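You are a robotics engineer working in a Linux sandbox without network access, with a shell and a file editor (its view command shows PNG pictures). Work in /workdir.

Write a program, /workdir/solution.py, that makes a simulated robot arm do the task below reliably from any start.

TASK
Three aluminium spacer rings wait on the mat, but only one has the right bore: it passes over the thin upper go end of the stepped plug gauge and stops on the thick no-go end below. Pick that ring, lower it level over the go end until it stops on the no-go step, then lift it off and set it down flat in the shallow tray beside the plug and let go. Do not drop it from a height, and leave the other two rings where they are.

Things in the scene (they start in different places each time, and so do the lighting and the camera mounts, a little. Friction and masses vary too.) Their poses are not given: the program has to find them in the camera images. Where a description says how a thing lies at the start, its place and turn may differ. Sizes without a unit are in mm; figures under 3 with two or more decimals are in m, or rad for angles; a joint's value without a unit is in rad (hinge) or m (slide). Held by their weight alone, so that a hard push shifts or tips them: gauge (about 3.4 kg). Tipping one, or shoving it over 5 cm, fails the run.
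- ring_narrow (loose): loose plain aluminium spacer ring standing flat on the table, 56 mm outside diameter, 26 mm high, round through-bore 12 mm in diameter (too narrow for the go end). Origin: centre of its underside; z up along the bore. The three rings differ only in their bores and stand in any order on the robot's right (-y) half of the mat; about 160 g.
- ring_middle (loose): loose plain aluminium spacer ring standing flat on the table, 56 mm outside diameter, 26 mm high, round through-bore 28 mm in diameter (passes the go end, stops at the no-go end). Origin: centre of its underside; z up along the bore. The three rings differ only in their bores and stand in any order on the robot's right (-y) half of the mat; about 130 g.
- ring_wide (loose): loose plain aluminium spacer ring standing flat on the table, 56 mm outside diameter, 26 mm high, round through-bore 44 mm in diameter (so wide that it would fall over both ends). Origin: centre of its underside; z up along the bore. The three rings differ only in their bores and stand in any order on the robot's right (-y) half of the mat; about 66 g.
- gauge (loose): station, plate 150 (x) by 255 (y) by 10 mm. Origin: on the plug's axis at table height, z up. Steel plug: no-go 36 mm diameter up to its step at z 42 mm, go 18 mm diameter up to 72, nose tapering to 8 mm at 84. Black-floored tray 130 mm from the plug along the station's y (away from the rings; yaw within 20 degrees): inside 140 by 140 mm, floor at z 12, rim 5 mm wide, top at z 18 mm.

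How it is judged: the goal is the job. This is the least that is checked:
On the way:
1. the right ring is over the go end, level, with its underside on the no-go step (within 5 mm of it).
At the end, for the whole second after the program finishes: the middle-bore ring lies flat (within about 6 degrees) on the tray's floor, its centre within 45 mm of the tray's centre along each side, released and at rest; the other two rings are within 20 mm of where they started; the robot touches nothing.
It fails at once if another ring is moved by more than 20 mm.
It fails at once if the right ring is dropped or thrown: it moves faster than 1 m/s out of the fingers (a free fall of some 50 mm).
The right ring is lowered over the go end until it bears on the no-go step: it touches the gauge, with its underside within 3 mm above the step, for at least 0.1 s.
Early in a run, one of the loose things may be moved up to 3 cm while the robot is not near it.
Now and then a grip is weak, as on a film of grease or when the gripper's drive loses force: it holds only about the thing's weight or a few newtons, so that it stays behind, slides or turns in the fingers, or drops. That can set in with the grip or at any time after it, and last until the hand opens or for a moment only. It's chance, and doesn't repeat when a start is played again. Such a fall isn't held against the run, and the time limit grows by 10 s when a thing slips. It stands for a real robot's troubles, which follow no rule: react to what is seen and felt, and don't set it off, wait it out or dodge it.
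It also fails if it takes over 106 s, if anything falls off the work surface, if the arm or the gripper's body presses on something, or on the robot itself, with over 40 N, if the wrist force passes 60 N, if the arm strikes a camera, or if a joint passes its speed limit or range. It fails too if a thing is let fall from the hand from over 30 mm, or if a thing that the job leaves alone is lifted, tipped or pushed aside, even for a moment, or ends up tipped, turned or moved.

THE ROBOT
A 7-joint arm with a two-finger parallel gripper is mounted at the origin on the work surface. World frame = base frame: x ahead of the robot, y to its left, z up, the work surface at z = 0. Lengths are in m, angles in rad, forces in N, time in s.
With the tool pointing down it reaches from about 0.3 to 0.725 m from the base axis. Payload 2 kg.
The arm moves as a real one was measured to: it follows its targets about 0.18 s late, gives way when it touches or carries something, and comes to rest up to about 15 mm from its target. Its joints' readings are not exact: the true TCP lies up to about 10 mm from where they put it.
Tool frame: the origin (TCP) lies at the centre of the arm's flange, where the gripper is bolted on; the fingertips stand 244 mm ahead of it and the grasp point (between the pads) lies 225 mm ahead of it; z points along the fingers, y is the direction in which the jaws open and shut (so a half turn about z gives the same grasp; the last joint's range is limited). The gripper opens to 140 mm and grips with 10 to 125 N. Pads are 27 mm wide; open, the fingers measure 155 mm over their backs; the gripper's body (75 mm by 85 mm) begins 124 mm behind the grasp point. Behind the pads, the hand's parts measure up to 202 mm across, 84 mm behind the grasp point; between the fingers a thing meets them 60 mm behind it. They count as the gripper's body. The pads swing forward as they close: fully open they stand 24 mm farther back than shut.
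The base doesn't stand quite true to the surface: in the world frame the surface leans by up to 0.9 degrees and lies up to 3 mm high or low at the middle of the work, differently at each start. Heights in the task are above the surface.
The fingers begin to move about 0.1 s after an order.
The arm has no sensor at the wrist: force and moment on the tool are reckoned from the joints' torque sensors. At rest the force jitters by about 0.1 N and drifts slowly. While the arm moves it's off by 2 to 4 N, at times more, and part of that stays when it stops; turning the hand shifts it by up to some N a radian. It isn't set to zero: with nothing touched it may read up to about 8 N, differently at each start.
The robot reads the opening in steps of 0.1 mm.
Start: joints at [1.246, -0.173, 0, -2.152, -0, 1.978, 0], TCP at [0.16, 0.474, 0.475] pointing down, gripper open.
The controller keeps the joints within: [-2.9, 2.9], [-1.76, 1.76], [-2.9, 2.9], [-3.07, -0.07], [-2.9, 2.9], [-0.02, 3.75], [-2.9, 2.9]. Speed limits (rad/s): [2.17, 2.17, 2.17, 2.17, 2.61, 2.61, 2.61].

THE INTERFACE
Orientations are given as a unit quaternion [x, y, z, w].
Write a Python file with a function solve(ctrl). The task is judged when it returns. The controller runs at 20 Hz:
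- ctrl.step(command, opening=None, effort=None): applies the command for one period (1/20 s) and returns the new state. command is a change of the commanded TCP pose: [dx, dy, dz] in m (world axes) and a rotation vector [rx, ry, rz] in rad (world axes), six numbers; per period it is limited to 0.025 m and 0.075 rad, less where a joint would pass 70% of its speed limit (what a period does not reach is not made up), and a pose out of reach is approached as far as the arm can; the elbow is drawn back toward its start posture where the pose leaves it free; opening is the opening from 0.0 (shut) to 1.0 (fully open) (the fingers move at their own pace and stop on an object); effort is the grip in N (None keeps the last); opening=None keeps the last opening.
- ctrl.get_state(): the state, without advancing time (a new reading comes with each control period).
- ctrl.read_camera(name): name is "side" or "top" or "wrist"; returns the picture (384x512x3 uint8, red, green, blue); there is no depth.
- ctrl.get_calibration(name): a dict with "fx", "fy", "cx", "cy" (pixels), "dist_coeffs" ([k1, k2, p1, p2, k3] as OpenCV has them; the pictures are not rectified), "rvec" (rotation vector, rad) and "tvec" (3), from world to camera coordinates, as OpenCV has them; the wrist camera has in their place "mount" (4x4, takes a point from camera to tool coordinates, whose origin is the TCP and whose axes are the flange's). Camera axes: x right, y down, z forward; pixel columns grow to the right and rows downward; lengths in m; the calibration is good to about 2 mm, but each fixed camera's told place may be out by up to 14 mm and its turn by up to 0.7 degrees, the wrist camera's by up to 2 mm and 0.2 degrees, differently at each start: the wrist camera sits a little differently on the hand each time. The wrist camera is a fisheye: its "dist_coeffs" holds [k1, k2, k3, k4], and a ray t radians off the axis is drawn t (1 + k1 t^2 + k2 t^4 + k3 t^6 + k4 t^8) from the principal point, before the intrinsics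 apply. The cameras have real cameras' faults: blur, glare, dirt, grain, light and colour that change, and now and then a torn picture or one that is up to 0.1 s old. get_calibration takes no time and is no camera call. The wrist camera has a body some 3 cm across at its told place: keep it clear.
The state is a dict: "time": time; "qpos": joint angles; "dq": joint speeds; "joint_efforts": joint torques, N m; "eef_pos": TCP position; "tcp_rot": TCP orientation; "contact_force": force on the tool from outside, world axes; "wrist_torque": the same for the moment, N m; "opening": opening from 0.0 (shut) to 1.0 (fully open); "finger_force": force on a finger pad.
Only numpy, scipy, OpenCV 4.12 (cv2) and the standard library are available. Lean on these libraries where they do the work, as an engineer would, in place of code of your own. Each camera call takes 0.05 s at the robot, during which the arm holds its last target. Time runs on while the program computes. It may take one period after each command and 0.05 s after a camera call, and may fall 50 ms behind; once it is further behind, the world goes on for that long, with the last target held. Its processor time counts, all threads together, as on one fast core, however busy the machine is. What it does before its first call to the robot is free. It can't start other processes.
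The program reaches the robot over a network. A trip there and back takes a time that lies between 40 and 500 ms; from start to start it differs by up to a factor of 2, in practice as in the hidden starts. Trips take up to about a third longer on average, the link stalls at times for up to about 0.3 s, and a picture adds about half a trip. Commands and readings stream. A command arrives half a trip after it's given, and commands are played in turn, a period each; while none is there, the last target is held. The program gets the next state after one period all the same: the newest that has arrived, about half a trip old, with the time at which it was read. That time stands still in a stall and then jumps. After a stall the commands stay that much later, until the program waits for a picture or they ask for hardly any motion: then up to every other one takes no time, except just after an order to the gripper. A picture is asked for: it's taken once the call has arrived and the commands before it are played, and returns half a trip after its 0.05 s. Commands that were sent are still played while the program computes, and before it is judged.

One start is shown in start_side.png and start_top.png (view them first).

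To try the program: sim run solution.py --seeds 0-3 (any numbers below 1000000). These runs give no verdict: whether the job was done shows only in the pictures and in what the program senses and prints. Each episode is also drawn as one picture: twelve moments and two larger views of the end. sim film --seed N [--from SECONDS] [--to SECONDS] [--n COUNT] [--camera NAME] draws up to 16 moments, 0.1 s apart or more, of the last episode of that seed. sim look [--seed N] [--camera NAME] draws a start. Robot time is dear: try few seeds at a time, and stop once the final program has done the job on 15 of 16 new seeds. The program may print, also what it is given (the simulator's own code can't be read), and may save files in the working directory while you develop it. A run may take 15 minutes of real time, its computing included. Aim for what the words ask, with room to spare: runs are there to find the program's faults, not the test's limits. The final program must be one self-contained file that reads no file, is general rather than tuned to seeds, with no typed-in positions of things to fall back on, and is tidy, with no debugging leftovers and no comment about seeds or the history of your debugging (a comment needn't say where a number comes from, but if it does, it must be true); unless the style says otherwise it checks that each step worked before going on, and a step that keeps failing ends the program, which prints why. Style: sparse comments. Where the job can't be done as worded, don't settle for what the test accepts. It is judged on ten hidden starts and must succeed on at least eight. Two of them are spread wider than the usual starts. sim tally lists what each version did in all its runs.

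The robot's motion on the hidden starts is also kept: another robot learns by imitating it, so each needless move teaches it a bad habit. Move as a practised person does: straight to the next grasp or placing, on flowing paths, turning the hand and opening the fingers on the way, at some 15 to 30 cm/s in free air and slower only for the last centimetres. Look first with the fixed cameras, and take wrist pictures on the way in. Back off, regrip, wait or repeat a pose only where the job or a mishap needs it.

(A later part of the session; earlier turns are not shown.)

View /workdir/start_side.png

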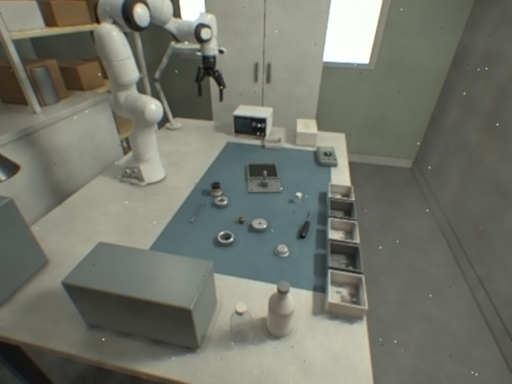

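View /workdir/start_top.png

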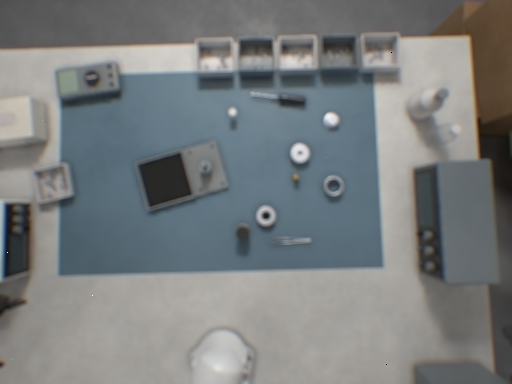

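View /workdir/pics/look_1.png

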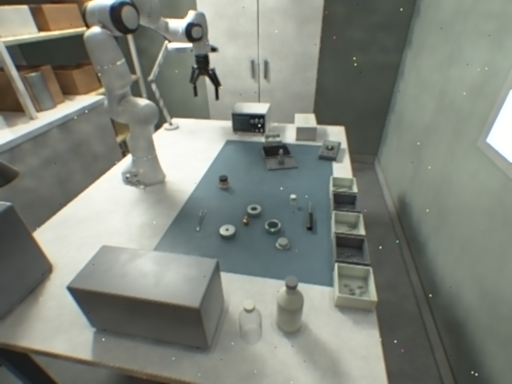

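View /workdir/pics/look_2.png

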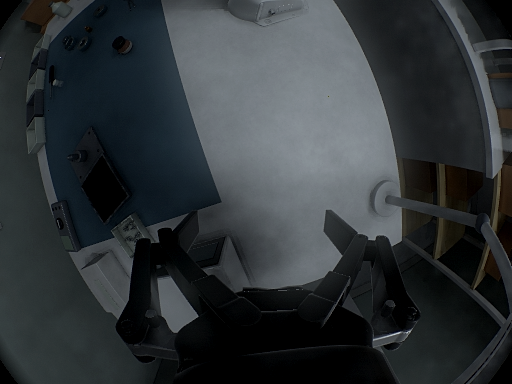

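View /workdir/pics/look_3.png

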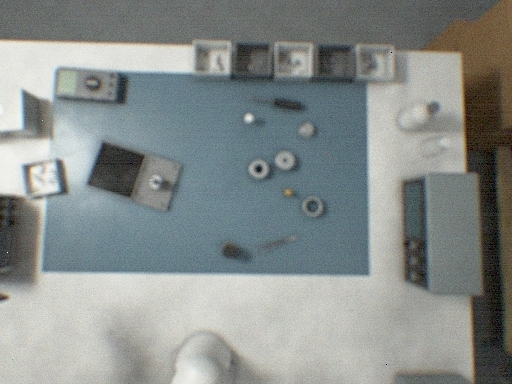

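```bash
mkdir -p /workdir/data /workdir/dev; cd /workdir; cat > dev/probe0.py <<'E'
import numpy as np, pickle, time, os
def solve(ctrl):
    d={'cal':{n:ctrl.get_calibration(n) for n in('top','side','wrist')},'state':ctrl.get_state(),'img':{}}
    for n in('top','side','wrist','top'):
        d['img'].setdefault(n,[]).append(ctrl.read_camera(n)); print(n,ctrl.get_state()['time'])
    print(d['cal']); print(d['state']); print(os.getcwd())
    pickle.dump(d,open('data/p0_%d.pkl'%(time.time_ns()),'wb'))
E
time sim run dev/probe0.py --seeds 0-1; ls data pics
```

```text
seed 0: ran (2.55 s)
  peaks (forces smoothed over 0.04 s; joint_speed as a share of its limit): {'wrist_N': 0.04, 'joint_speed': 0.0}
  printed:
    top 0.2083
    side 0.525
    wrist 0.8583
    top 1.15
    {'top': {'fx': 389.408, 'fy': 389.408, 'cx': 253.036, 'cy': 173.66, 'dist_coeffs': array([0., 0., 0., 0., 0.]), 'rvec': array([ 2.15727408, -2.18626333,  0.09208293]), 'tvec': array([-0.12604124,  0.55145117,  1.13273388])}, 'side': {'fx': 279.75466666666665, 'fy': 279.584, 'cx': 256.57733333333334, 'cy': 195.42533333333333, 'dist_coeffs': array([0., 0., 0., 0., 0.]), 'rvec': array([ 2.14982321,  0.22571925, -0.11423058]), 'tvec': array([-0.50421699, -0.10318631,  1.35635943])}, 'wrist': {'fx': 198.8, 'fy': 198.8064, 'cx': 252.8984, 'cy': 193.9704, 'dist_coeffs': array([-0.02451, -0.00063,  0.00284, -0.00151]), 'mount': array([[-5.07802944e-04,  9.73431871e-01,  2.28976276e-01,
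            -7.63078842e-02],
           [-9.99999781e-01, -5.91667613e-04,  2.97608466e-04,
             1.10720440e-02],
           [ 4.25179412e-04, -2.28976075e-01,  9.73431958e-01,
             1.95047230e-02],
           [ 0.00000000e+00,  0.00000000e+00,  0.00000000e+00,
             1.00000000e+00]])}}
    {'time': 0.0, 'qpos': array([ 1.24598789e+00, -1.74104181e-01,  2.08310801e-05, -2.15065390e+00,
           -4.20999583e-07,  1.97807000e+00,  2.22391497e-05]), 'dq': array([-0.00174862, -0.00132601, -0.00128358, -0.00022507,  0.00100893,
            0.00284   ,  0.00055025]), 'joint_efforts': array([ 7.21493035e-01, -2.74526252e+01,  4.89464170e-01,  2.44827264e+01,
            1.05133343e+00,  2.05612810e+00, -2.33213844e-02]), 'eef_pos': array([0.15957284, 0.47391698, 0.47591417]), 'tcp_rot': array([ 8.12135444e-01,  5.83468459e-01,  6.18494980e-04, -4.41910978e-04]), 'contact_force': array([ 2.15674221,  2.40985927, -3.92581168]), 'wrist_torque': array([ 0.30183644, -0.53985192, -0.16645392]), 'finger_force': 0.0, 'opening': 1.0}
    /workdir
seed 1: ran (2.78 s)
  peaks (forces smoothed over 0.04 s; joint_speed as a share of its limit): {'wrist_N': 0.05, 'joint_speed': 0.0}
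  printed:
    top 0.2667
    side 0.5583
    wrist 1.0083
    top 1.3833
    {'top': {'fx': 389.408, 'fy': 389.408, 'cx': 253.036, 'cy': 173.66, 'dist_coeffs': array([0., 0., 0., 0., 0.]), 'rvec': array([ 2.15082011, -2.19477298,  0.09036039]), 'tvec': array([-0.09867432,  0.53804479,  1.14803649])}, 'side': {'fx': 279.75466666666665, 'fy': 279.584, 'cx': 256.57733333333334, 'cy': 195.42533333333333, 'dist_coeffs': array([0., 0., 0., 0., 0.]), 'rvec': array([ 2.18044228,  0.17810815, -0.14618336]), 'tvec': array([-0.51327998, -0.08592305,  1.35274849])}, 'wrist': {'fx': 198.8, 'fy': 198.8064, 'cx': 252.8984, 'cy': 193.9704, 'dist_coeffs': array([-0.02451, -0.00063,  0.00284, -0.00151]), 'mount': array([[-5.07802944e-04,  9.73431871e-01,  2.28976276e-01,
            -7.63077799e-02],
           [-9.99999781e-01, -5.91667613e-04,  2.97608466e-04,
             1.10709610e-02],
           [ 4.25179412e-04, -2.28976075e-01,  9.73431958e-01,
             1.95050680e-02],
           [ 0.00000000e+00,  0.00000000e+00,  0.00000000e+00,
             1.00000000e+00]])}}
    {'time': 0.0, 'qpos': array([ 1.24600253e+00, -1.74081036e-01,  2.91616075e-06, -2.15066617e+00,
            3.96579304e-06,  1.97811313e+00, -6.11931799e-06]), 'dq': array([-0.00154247, -0.0001939 ,  0.00202801,  0.00198676,  0.0014809 ,
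            0.0017822 ,  0.00083254]), 'joint_efforts': array([ 3.50347400e-01, -2.53654893e+01,  1.50968456e-01,  2.49908719e+01,
            6.61454316e-01,  3.14944561e+00, -1.70208143e-02]), 'eef_pos': array([0.15957623, 0.47392183, 0.47590059]), 'tcp_rot': array([ 8.12128549e-01,  5.83478051e-01,  6.19553215e-04, -4.47047886e-04]), 'contact_force': array([-0.12057944, -3.5347051 , -1.04570765]), 'wrist_torque': array([-0.1640954 ,  0.04704575, -0.15649277]), 'finger_force': 0.0, 'opening': 1.0}
    /workdir
2 run
data:
p0_1799215833641657979.pkl
p0_1799215835593380215.pkl

pics:
look_1.png
look_2.png
look_3.png

real	0m9.769s
user	0m0.029s
sys	0m0.020s
```

```bash
cd /workdir; cat > dev/probe0.py <<'E'
import numpy as np, pickle, time, os
def solve(ctrl):
    d={'cal':{n:ctrl.get_calibration(n) for n in('top','side','wrist')},'state':ctrl.get_state(),'img':{}}
    for n in('top','side'):
        d['img'].setdefault(n,[]).append(ctrl.read_camera(n))
    print(ctrl.get_state()['time'])
    pickle.dump(d,open('data/p0_%d.pkl'%(time.time_ns()),'wb'))
E
for s in 2 3 4 5 6 7 8 9 10 11; do sim run dev/probe0.py --seeds $s | tr '\n' ' '; echo; done; i=0; for f in $(ls data/p0_*|sort); do mv $f data/s$i.pkl; i=$((i+1)); done
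python3 -c "
import pickle,cv2,numpy as np
ims=[pickle.load(open(f'data/s{i}.pkl','rb'))['img']['top'][0][30:300,20:420,::-1] for i in range(12)]
cv2.imwrite('/tmp/a.png',cv2.resize(np.vstack([np.hstack(ims[i*3:i*3+3]) for i in range(4)]),None,fx=1.5,fy=1.5,interpolation=cv2.INTER_CUBIC))
ims=[pickle.load(open(f'data/s{i}.pkl','rb'))['img']['side'][0][120:300,130:370,::-1] for i in range(12)]
cv2.imwrite('/tmp/b.png',cv2.resize(np.vstack([np.hstack(ims[i*3:i*3+3]) for i in range(4)]),None,fx=2.4,fy=2.4,interpolation=cv2.INTER_CUBIC))
"
```

View /tmp/a.png

View /tmp/b.png

```text
seed 2: ran (2.15 s)   peaks (forces smoothed over 0.04 s; joint_speed as a share of its limit): {'wrist_N': 0.04, 'joint_speed': 0.0}   printed:     0.7333 1 run 
seed 3: ran (1.89 s)   peaks (forces smoothed over 0.04 s; joint_speed as a share of its limit): {'wrist_N': 0.04, 'joint_speed': 0.0}   printed:     0.5 1 run 
seed 4: ran (2.39 s)   peaks (forces smoothed over 0.04 s; joint_speed as a share of its limit): {'wrist_N': 0.04, 'joint_speed': 0.0}   printed:     0.9583 1 run 
seed 5: ran (2.16 s)   peaks (forces smoothed over 0.04 s; joint_speed as a share of its limit): {'wrist_N': 0.05, 'joint_speed': 0.0}   printed:     0.7583 1 run 
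seed 6: ran (1.92 s)   peaks (forces smoothed over 0.04 s; joint_speed as a share of its limit): {'wrist_N': 0.05, 'joint_speed': 0.0}   printed:     0.55 1 run 
seed 7: ran (2.25 s)   peaks (forces smoothed over 0.04 s; joint_speed as a share of its limit): {'wrist_N': 0.04, 'joint_speed': 0.0}   printed:     0.8167 1 run 
seed 8: ran (2.13 s)   peaks (forces smoothed over 0.04 s; joint_speed as a share of its limit): {'wrist_N': 0.05, 'joint_speed': 0.0}   printed:     0.7 1 run 
seed 9: ran (2.36 s)   peaks (forces smoothed over 0.04 s; joint_speed as a share of its limit): {'wrist_N': 0.04, 'joint_speed': 0.0}   printed:     0.9167 1 run 
seed 10: ran (1.91 s)   peaks (forces smoothed over 0.04 s; joint_speed as a share of its limit): {'wrist_N': 0.03, 'joint_speed': 0.0}   printed:     0.5167 1 run 
seed 11: ran (1.92 s)   peaks (forces smoothed over 0.04 s; joint_speed as a share of its limit): {'wrist_N': 0.04, 'joint_speed': 0.0}   printed:     0.5083 1 run
```

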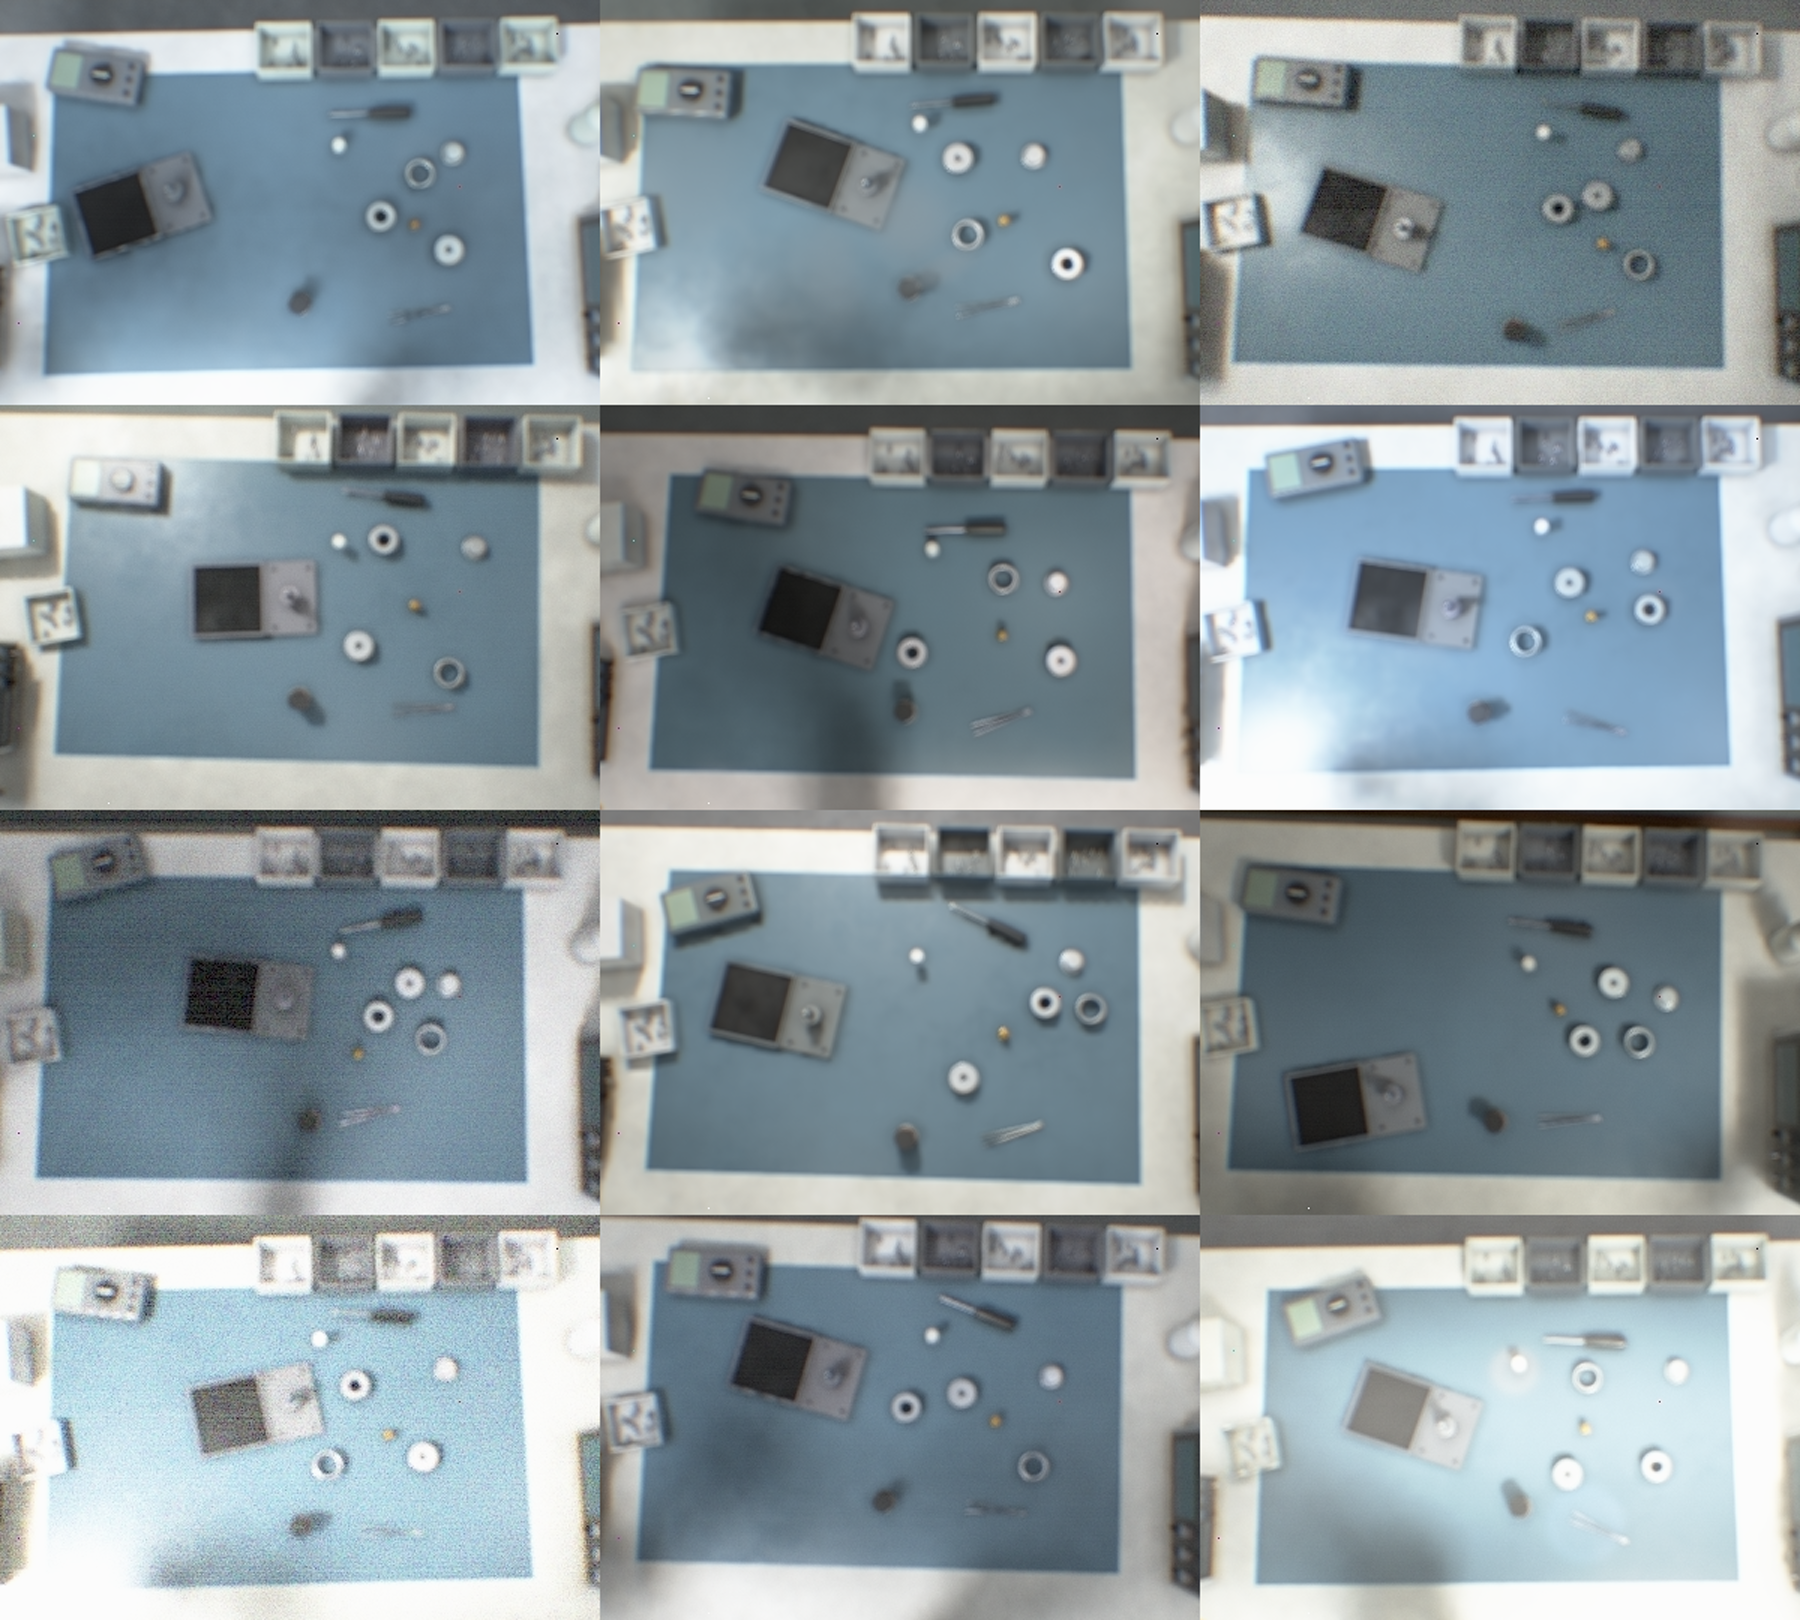

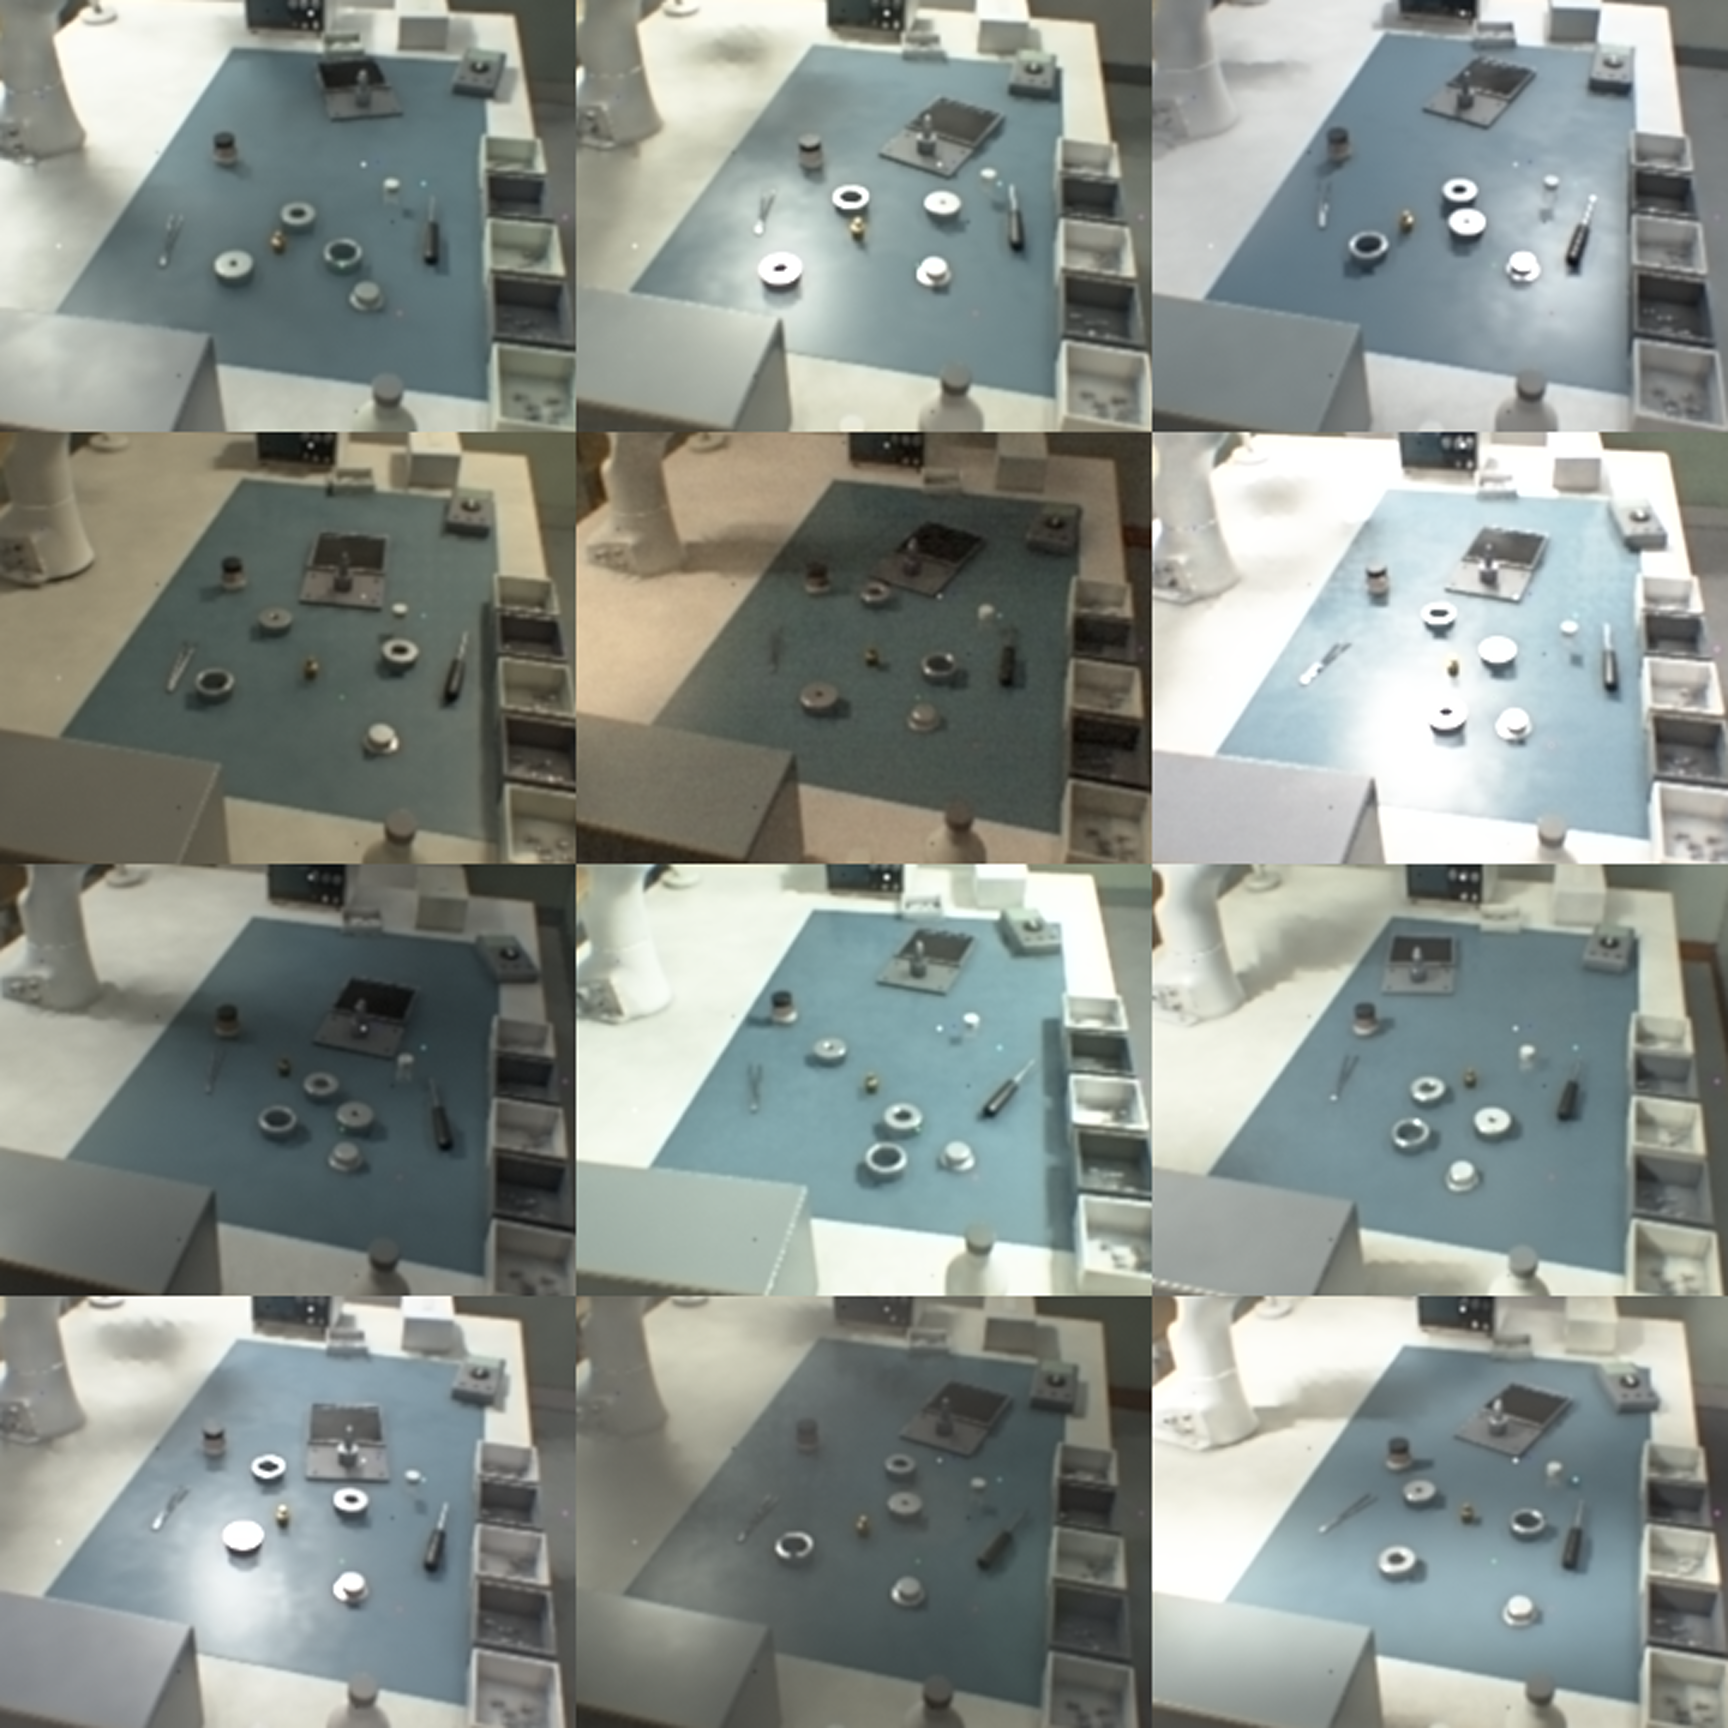

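```bash
cd /workdir; cat > dev/top.py <<'E'
import numpy as np, cv2, pickle, time
from scipy.spatial.transform import Rotation as Rot
def proj(cal,P):
    R=Rot.from_rotvec(cal['rvec']).as_matrix(); c=P@R.T+cal['tvec']
    return np.stack([cal['fx']*c[...,0]/c[...,2]+cal['cx'],cal['fy']*c[...,1]/c[...,2]+cal['cy']],-1)
def plan(cal,img,z,res=0.002,x=(.2,.85),y=(-.5,.55)):
    X,Y=np.meshgrid(np.arange(*x,res),np.arange(*y,res),indexing='ij')
    uv=proj(cal,np.stack([X,Y,np.full_like(X,z)],-1)).astype(np.float32)
    return cv2.remap(img,uv,None,cv2.INTER_LINEAR),X,Y
def ring_t(bore,res,blur):
    n=int(.038/res); g=np.arange(-n,n+1)*res; r=np.hypot(*np.meshgrid(g,g))
    t=np.clip((.0275-r)/res+.5,0,1)*np.clip((r-bore/2)/res+.5,0,1)
    return cv2.GaussianBlur(t.astype(np.float32),(0,0),blur/res),n
if __name__=='__main__':
  out=[]
  for i in range(12):
    d=pickle.load(open(f'data/s{i}.pkl','rb')); cal=d['cal']['top']; im=d['img']['top'][0]
    R=Rot.from_rotvec(cal['rvec']).as_matrix(); print(i,'cam',(-R.T@cal['tvec']).round(3))
    p,X,Y=plan(cal,im,.026); g=p[...,0].astype(np.float32)
    g=cv2.GaussianBlur(g,(0,0),1)
    S=[]
    for b in(.012,.028,.044):
        t,n=ring_t(b,.002,.004); S.append(cv2.copyMakeBorder(cv2.matchTemplate(g,t,cv2.TM_CCOEFF_NORMED),n,n,n,n,cv2.BORDER_CONSTANT))
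    S=np.array(S); M=S.max(0).copy()
    for k in range(6):
        a,b=np.unravel_index(M.argmax(),M.shape); print('   ',X[a,b].round(3),Y[a,b].round(3),S[:,a,b].round(2)); cv2.circle(M,(int(b),int(a)),20,0,-1)
E
python3 dev/top.py
```

```text
0 cam [ 0.432 -0.116  1.191]
    0.464 -0.306 [0.99 0.87 0.5 ]
    0.534 -0.17 [0.74 0.95 0.77]
    0.62 -0.252 [0.26 0.59 0.87]
    0.658 -0.318 [ 0.76  0.42 -0.02]
    0.568 -0.4 [0.74 0.52 0.21]
    0.55 0.202 [0.69 0.56 0.34]
1 cam [ 0.444 -0.14   1.177]
    0.666 -0.15 [0.98 0.87 0.55]
    0.452 -0.362 [0.81 0.97 0.8 ]
    0.666 -0.3 [0.83 0.52 0.06]
    0.512 -0.166 [0.19 0.52 0.82]
    0.488 0.114 [0.79 0.65 0.46]
    0.806 0.466 [0.75 0.64 0.44]
2 cam [ 0.432 -0.116  1.203]
    0.598 -0.226 [0.96 0.85 0.54]
    0.57 -0.146 [0.66 0.89 0.77]
    0.46 -0.31 [0.09 0.45 0.8 ]
    0.694 -0.29 [ 0.75  0.42 -0.02]
    0.616 0.51 [0.68 0.54 0.34]
    0.444 0.504 [0.64 0.42 0.14]
3 cam [ 0.429 -0.125  1.199]
    0.476 -0.13 [0.97 0.87 0.54]
    0.694 -0.176 [0.68 0.89 0.76]
    0.684 -0.36 [ 0.76  0.42 -0.02]
    0.428 -0.312 [0.07 0.42 0.76]
    0.81 0.438 [0.71 0.61 0.43]
    0.42 0.496 [0.7  0.59 0.39]
4 cam [ 0.43  -0.128  1.193]
    0.464 -0.332 [0.98 0.86 0.51]
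    0.478 -0.036 [0.79 0.95 0.76]
    0.628 -0.22 [0.27 0.59 0.85]
    0.616 -0.326 [ 0.77  0.43 -0.01]
    0.81 0.37 [0.75 0.65 0.48]
    0.696 0.408 [0.74 0.54 0.32]
5 cam [ 0.431 -0.122  1.179]
    0.61 -0.168 [0.97 0.86 0.52]
    0.552 -0.328 [0.78 0.96 0.75]
    0.646 -0.316 [ 0.77  0.44 -0.02]
    0.494 -0.078 [0.15 0.48 0.76]
    0.284 0.408 [0.74 0.65 0.47]
    0.608 0.074 [0.64 0.53 0.37]
6 cam [ 0.467 -0.134  1.191]
    0.634 -0.256 [0.99 0.87 0.54]
    0.566 -0.194 [0.79 0.96 0.8 ]
    0.63 -0.334 [0.79 0.46 0.02]
    0.52 -0.3 [0.13 0.48 0.79]
    0.542 -0.028 [0.65 0.51 0.27]
    0.606 0.508 [0.62 0.52 0.35]
7 cam [ 0.403 -0.145  1.176]
    0.44 -0.14 [0.98 0.87 0.54]
    0.594 -0.298 [0.75 0.93 0.77]
    0.586 -0.388 [0.11 0.48 0.77]
    0.682 -0.348 [ 0.77  0.42 -0.04]
    0.592 0.506 [0.71 0.58 0.35]
    0.508 0.196 [0.67 0.55 0.34]
8 cam [ 0.459 -0.113  1.192]
    0.634 -0.272 [0.98 0.87 0.55]
    0.514 -0.216 [0.77 0.94 0.78]
    0.602 -0.38 [0.81 0.49 0.03]
    0.514 -0.326 [0.2  0.51 0.77]
    0.804 0.44 [0.76 0.67 0.49]
    0.45 0.142 [0.67 0.56 0.37]
9 cam [ 0.448 -0.109  1.198]
    0.502 -0.266 [0.95 0.85 0.6 ]
    0.652 -0.134 [0.66 0.87 0.73]
    0.678 -0.318 [0.83 0.54 0.08]
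    0.492 -0.072 [0.07 0.41 0.71]
    0.578 -0.036 [0.62 0.52 0.35]
    0.662 0.016 [0.61 0.53 0.39]
10 cam [ 0.471 -0.14   1.203]
    0.598 -0.156 [0.98 0.87 0.53]
    0.566 -0.044 [0.73 0.93 0.77]
    0.452 -0.304 [0.23 0.58 0.86]
    0.634 -0.336 [0.79 0.45 0.  ]
    0.674 0.114 [0.68 0.54 0.32]
    0.572 0.094 [0.67 0.56 0.37]
11 cam [ 0.417 -0.122  1.2  ]
    0.444 -0.148 [0.9  0.81 0.58]
    0.458 -0.326 [0.64 0.83 0.71]
    0.65 -0.372 [0.79 0.52 0.08]
    0.758 0.392 [0.77 0.66 0.47]
    0.64 -0.19 [0.09 0.43 0.74]
    0.668 -0.06 [0.61 0.43 0.2 ]
```

```bash
cd /workdir; cat >> dev/top.py <<'E'
def gauge_t(yaw,res):
    n=int(.16/res); g=np.arange(-n,n+1)*res; X,Y=np.meshgrid(g,g,indexing='ij')
    u=X*np.cos(yaw)+Y*np.sin(yaw); v=-X*np.sin(yaw)+Y*np.cos(yaw)
    t=np.zeros_like(u); t[(abs(u)<.07)&(abs(v)<.07)]=-1
    m=((abs(u)<.085)&(v<.085)&(v>-.10))
    return cv2.GaussianBlur(t.astype(np.float32),(0,0),1),m
def find(cal,im):
    p,X,Y=plan(cal,im,.026); g=cv2.GaussianBlur(p[...,0].astype(np.float32),(0,0),1)
    t,n=ring_t(.028,.002,.004); S=cv2.copyMakeBorder(cv2.matchTemplate(g,t,cv2.TM_CCOEFF_NORMED),n,n,n,n,cv2.BORDER_CONSTANT)
    t,n=ring_t(.012,.002,.004); S0=cv2.copyMakeBorder(cv2.matchTemplate(g,t,cv2.TM_CCOEFF_NORMED),n,n,n,n,cv2.BORDER_CONSTANT)
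    S[S0>S]=0
    a,b=np.unravel_index(S.argmax(),S.shape); ring=np.array([X[a,b],Y[a,b]])
    p,X,Y=plan(cal,im,.014,.004,x=(.15,.9),y=(-.2,.65)); g=p.mean(2).astype(np.float32); best=(0,)
    for yaw in np.radians(np.arange(-30,31,3)):
        n=24; k=np.arange(-n,n+1)*.004; A,B=np.meshgrid(k,k,indexing='ij')
        u=A*np.cos(yaw)+B*np.sin(yaw); v=-A*np.sin(yaw)+B*np.cos(yaw)
        t=cv2.GaussianBlur(-((abs(u)<.069)&(abs(v)<.069)).astype(np.float32),(0,0),1)
        S=cv2.matchTemplate(g,t,cv2.TM_CCOEFF_NORMED); a,b=np.unravel_index(S.argmax(),S.shape)
        if S[a,b]>best[0]: best=(S[a,b],X[a+n,b+n],Y[a+n,b+n],yaw)
    s,x,y,yaw=best
    return ring,np.array([x+.13*np.sin(yaw),y-.13*np.cos(yaw)]),yaw,s
E
python3 - <<'E'
import sys; sys.path.insert(0,'/workdir/dev')
from top import *
for i in range(12):
    d=pickle.load(open(f'/workdir/data/s{i}.pkl','rb')); t=time.time(); print(find(d['cal']['top'],d['img']['top'][0]),time.time()-t)
E
sed '/^if __name__/,/^def gauge_t/{/^def gauge_t/!d}' dev/top.py > dev/probe1.py
cat >> dev/probe1.py <<'E'
def down(yaw): return Rot.from_euler('z',yaw)*Rot.from_euler('x',np.pi)
def solve(ctrl):
    log=[];pics=[]
    cal={n:ctrl.get_calibration(n) for n in('top','side','wrist')}
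    s=ctrl.get_state(); C={'p':np.array(s['eef_pos']),'R':Rot.from_quat(s['tcp_rot'])}
    im=ctrl.read_camera('top'); ring,plug,gy,sc=find(cal['top'],im); print(ring,plug,gy)
    def step(p,R,**k):
        s=ctrl.step(np.r_[p-C['p'],(R*C['R'].inv()).as_rotvec()],**k); C['p']=p;C['R']=R
        log.append((p,R.as_quat(),s)); return s
    def move(g,yaw,T,hold=10,**k):
        R1=down(yaw); p1=np.array(g)+[0,0,.225]; p0=C['p'];R0=C['R']; rv=(R1*R0.inv()).as_rotvec(); n=int(T*20)
        for i in range(1,n+1):
            u=i/n; u=u**3*(10-15*u+6*u*u); step(p0+u*(p1-p0),Rot.from_rotvec(u*rv)*R0,**k)
        for i in range(hold): step(p1,R1)
    def pic(tag,n='wrist'):
        im=ctrl.read_camera(n); pics.append((tag,n,im,ctrl.get_state(),len(log)))
    move([*plug,.2],0.3,2.5); pic('over gauge')
    move([*ring,.13],0,2.0,opening=.6); pic('ring 130');pic('s','side')
    move([*ring,.07],0,1.0); pic('ring 70')
    p=np.array([*ring,.09])
    for d in([.003,0,0],[.003,0,0],[.003,0,0],[-.003,0,0],[-.003,0,0],[0,.003,0],[0,.003,0],[0,-.003,0],[0,-.003,0]):
        p=p+d; move(p,0,.3,hold=14)
    move([*ring,.14],0,.8,hold=0)
    move([plug[0],plug[1]-.08,.14],-1.2,2); pic('plug a')
    move([plug[0],plug[1],.14],-1.2,1); pic('plug b')
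    move([plug[0],plug[1],.14],0,1.2,opening=.4); pic('plug c');pic('s','side')
    pickle.dump(dict(cal=cal,log=log,pics=pics,top=im,ring=ring,plug=plug,gy=gy),open('data/p1_%d.pkl'%time.time_ns(),'wb'))
E
sim run dev/probe1.py --seeds 0;sim run dev/probe1.py --seeds 4; ls data pics
```

```text
(array([ 0.534, -0.17 ]), array([0.59017221, 0.24036265]), np.float64(0.3141592653589793), np.float32(0.9616871)) 0.05785107612609863
(array([ 0.452, -0.362]), array([0.61141217, 0.03063454]), np.float64(-0.3665191429188092), np.float32(0.9531582)) 0.05704808235168457
(array([ 0.57 , -0.146]), array([0.52835352, 0.15842964]), np.float64(-0.2617993877991494), np.float32(0.9231869)) 0.0429842472076416
(array([ 0.694, -0.176]), array([0.57280367, 0.01017816]), np.float64(0.05235987755982989), np.float32(0.9391183)) 0.04404926300048828
(array([ 0.478, -0.036]), array([0.52582779, 0.07236265]), np.float64(-0.3141592653589793), np.float32(0.9681607)) 0.04279041290283203
(array([ 0.552, -0.328]), array([0.56566352, 0.06360052]), np.float64(-0.15707963267948966), np.float32(0.96456885)) 0.042756080627441406
(array([ 0.566, -0.194]), array([ 0.5964113 , -0.00528785]), np.float64(-0.10471975511965978), np.float32(0.9365092)) 0.04788351058959961
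(array([ 0.594, -0.298]), array([0.55097148, 0.16884081]), np.float64(-0.20943951023931956), np.float32(0.9296993)) 0.04270362854003906
(array([ 0.514, -0.216]), array([0.40102852, 0.16484081]), np.float64(0.20943951023931956), np.float32(0.9443141)) 0.04268360137939453
(array([ 0.652, -0.134]), array([ 0.62902852, -0.00715919]), np.float64(0.20943951023931956), np.float32(0.9565561)) 0.0480954647064209
(array([ 0.566, -0.044]), array([0.62035352, 0.10642964]), np.float64(-0.2617993877991494), np.float32(0.9648274)) 0.048288822174072266
(array([ 0.458, -0.326]), array([0.54182779, 0.09636265]), np.float64(-0.3141592653589793), np.float32(0.95738155)) 0.04444241523742676
seed 0: ran (27.1 s, 0.07 s of it while the program computed)
  peaks (forces smoothed over 0.04 s; joint_speed as a share of its limit): {'wrist_N': 1.34, 'joint_speed': 0.65}
  printed:
    [ 0.452 -0.362] [0.61141217 0.03063454] -0.3665191429188092
seed 0 drawn, picture: /workdir/pics/film_13_0.png
1 run
seed 4: ran (28.56 s)
  peaks (forces smoothed over 0.04 s; joint_speed as a share of its limit): {'wrist_N': 1.12, 'joint_speed': 0.56}
  printed:
    [ 0.478 -0.036] [0.52582779 0.07236265] -0.3141592653589793
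seed 4 drawn, picture: /workdir/pics/film_14_4.png
1 run
data:
p1_1799216063528582922.pkl
p1_1799216110783052253.pkl
s0.pkl
s1.pkl
s10.pkl
s11.pkl
s2.pkl
s3.pkl
s4.pkl
s5.pkl
s6.pkl
s7.pkl
s8.pkl
s9.pkl

pics:
film_13_0.png
film_14_4.png
look_1.png
look_2.png
look_3.png
```

```bash
cd /workdir; i=0; for f in $(ls data/p1_*|sort); do mv $f data/m$i.pkl; i=$((i+1)); done; python3 - <<'E'
import pickle,cv2,numpy as np
for k in(0,1):
    d=pickle.load(open(f'data/m{k}.pkl','rb'))
    ims=[p[2][...,::-1] for p in d['pics'] if p[1]=='wrist']
    cv2.imwrite(f'/tmp/w{k}.png',cv2.resize(np.vstack([np.hstack(ims[:3]),np.hstack(ims[3:6])]),None,fx=1.3,fy=1.3,interpolation=cv2.INTER_CUBIC))
E
```

View /tmp/w0.png

View /tmp/w1.png

View /workdir/pics/film_14_4.png

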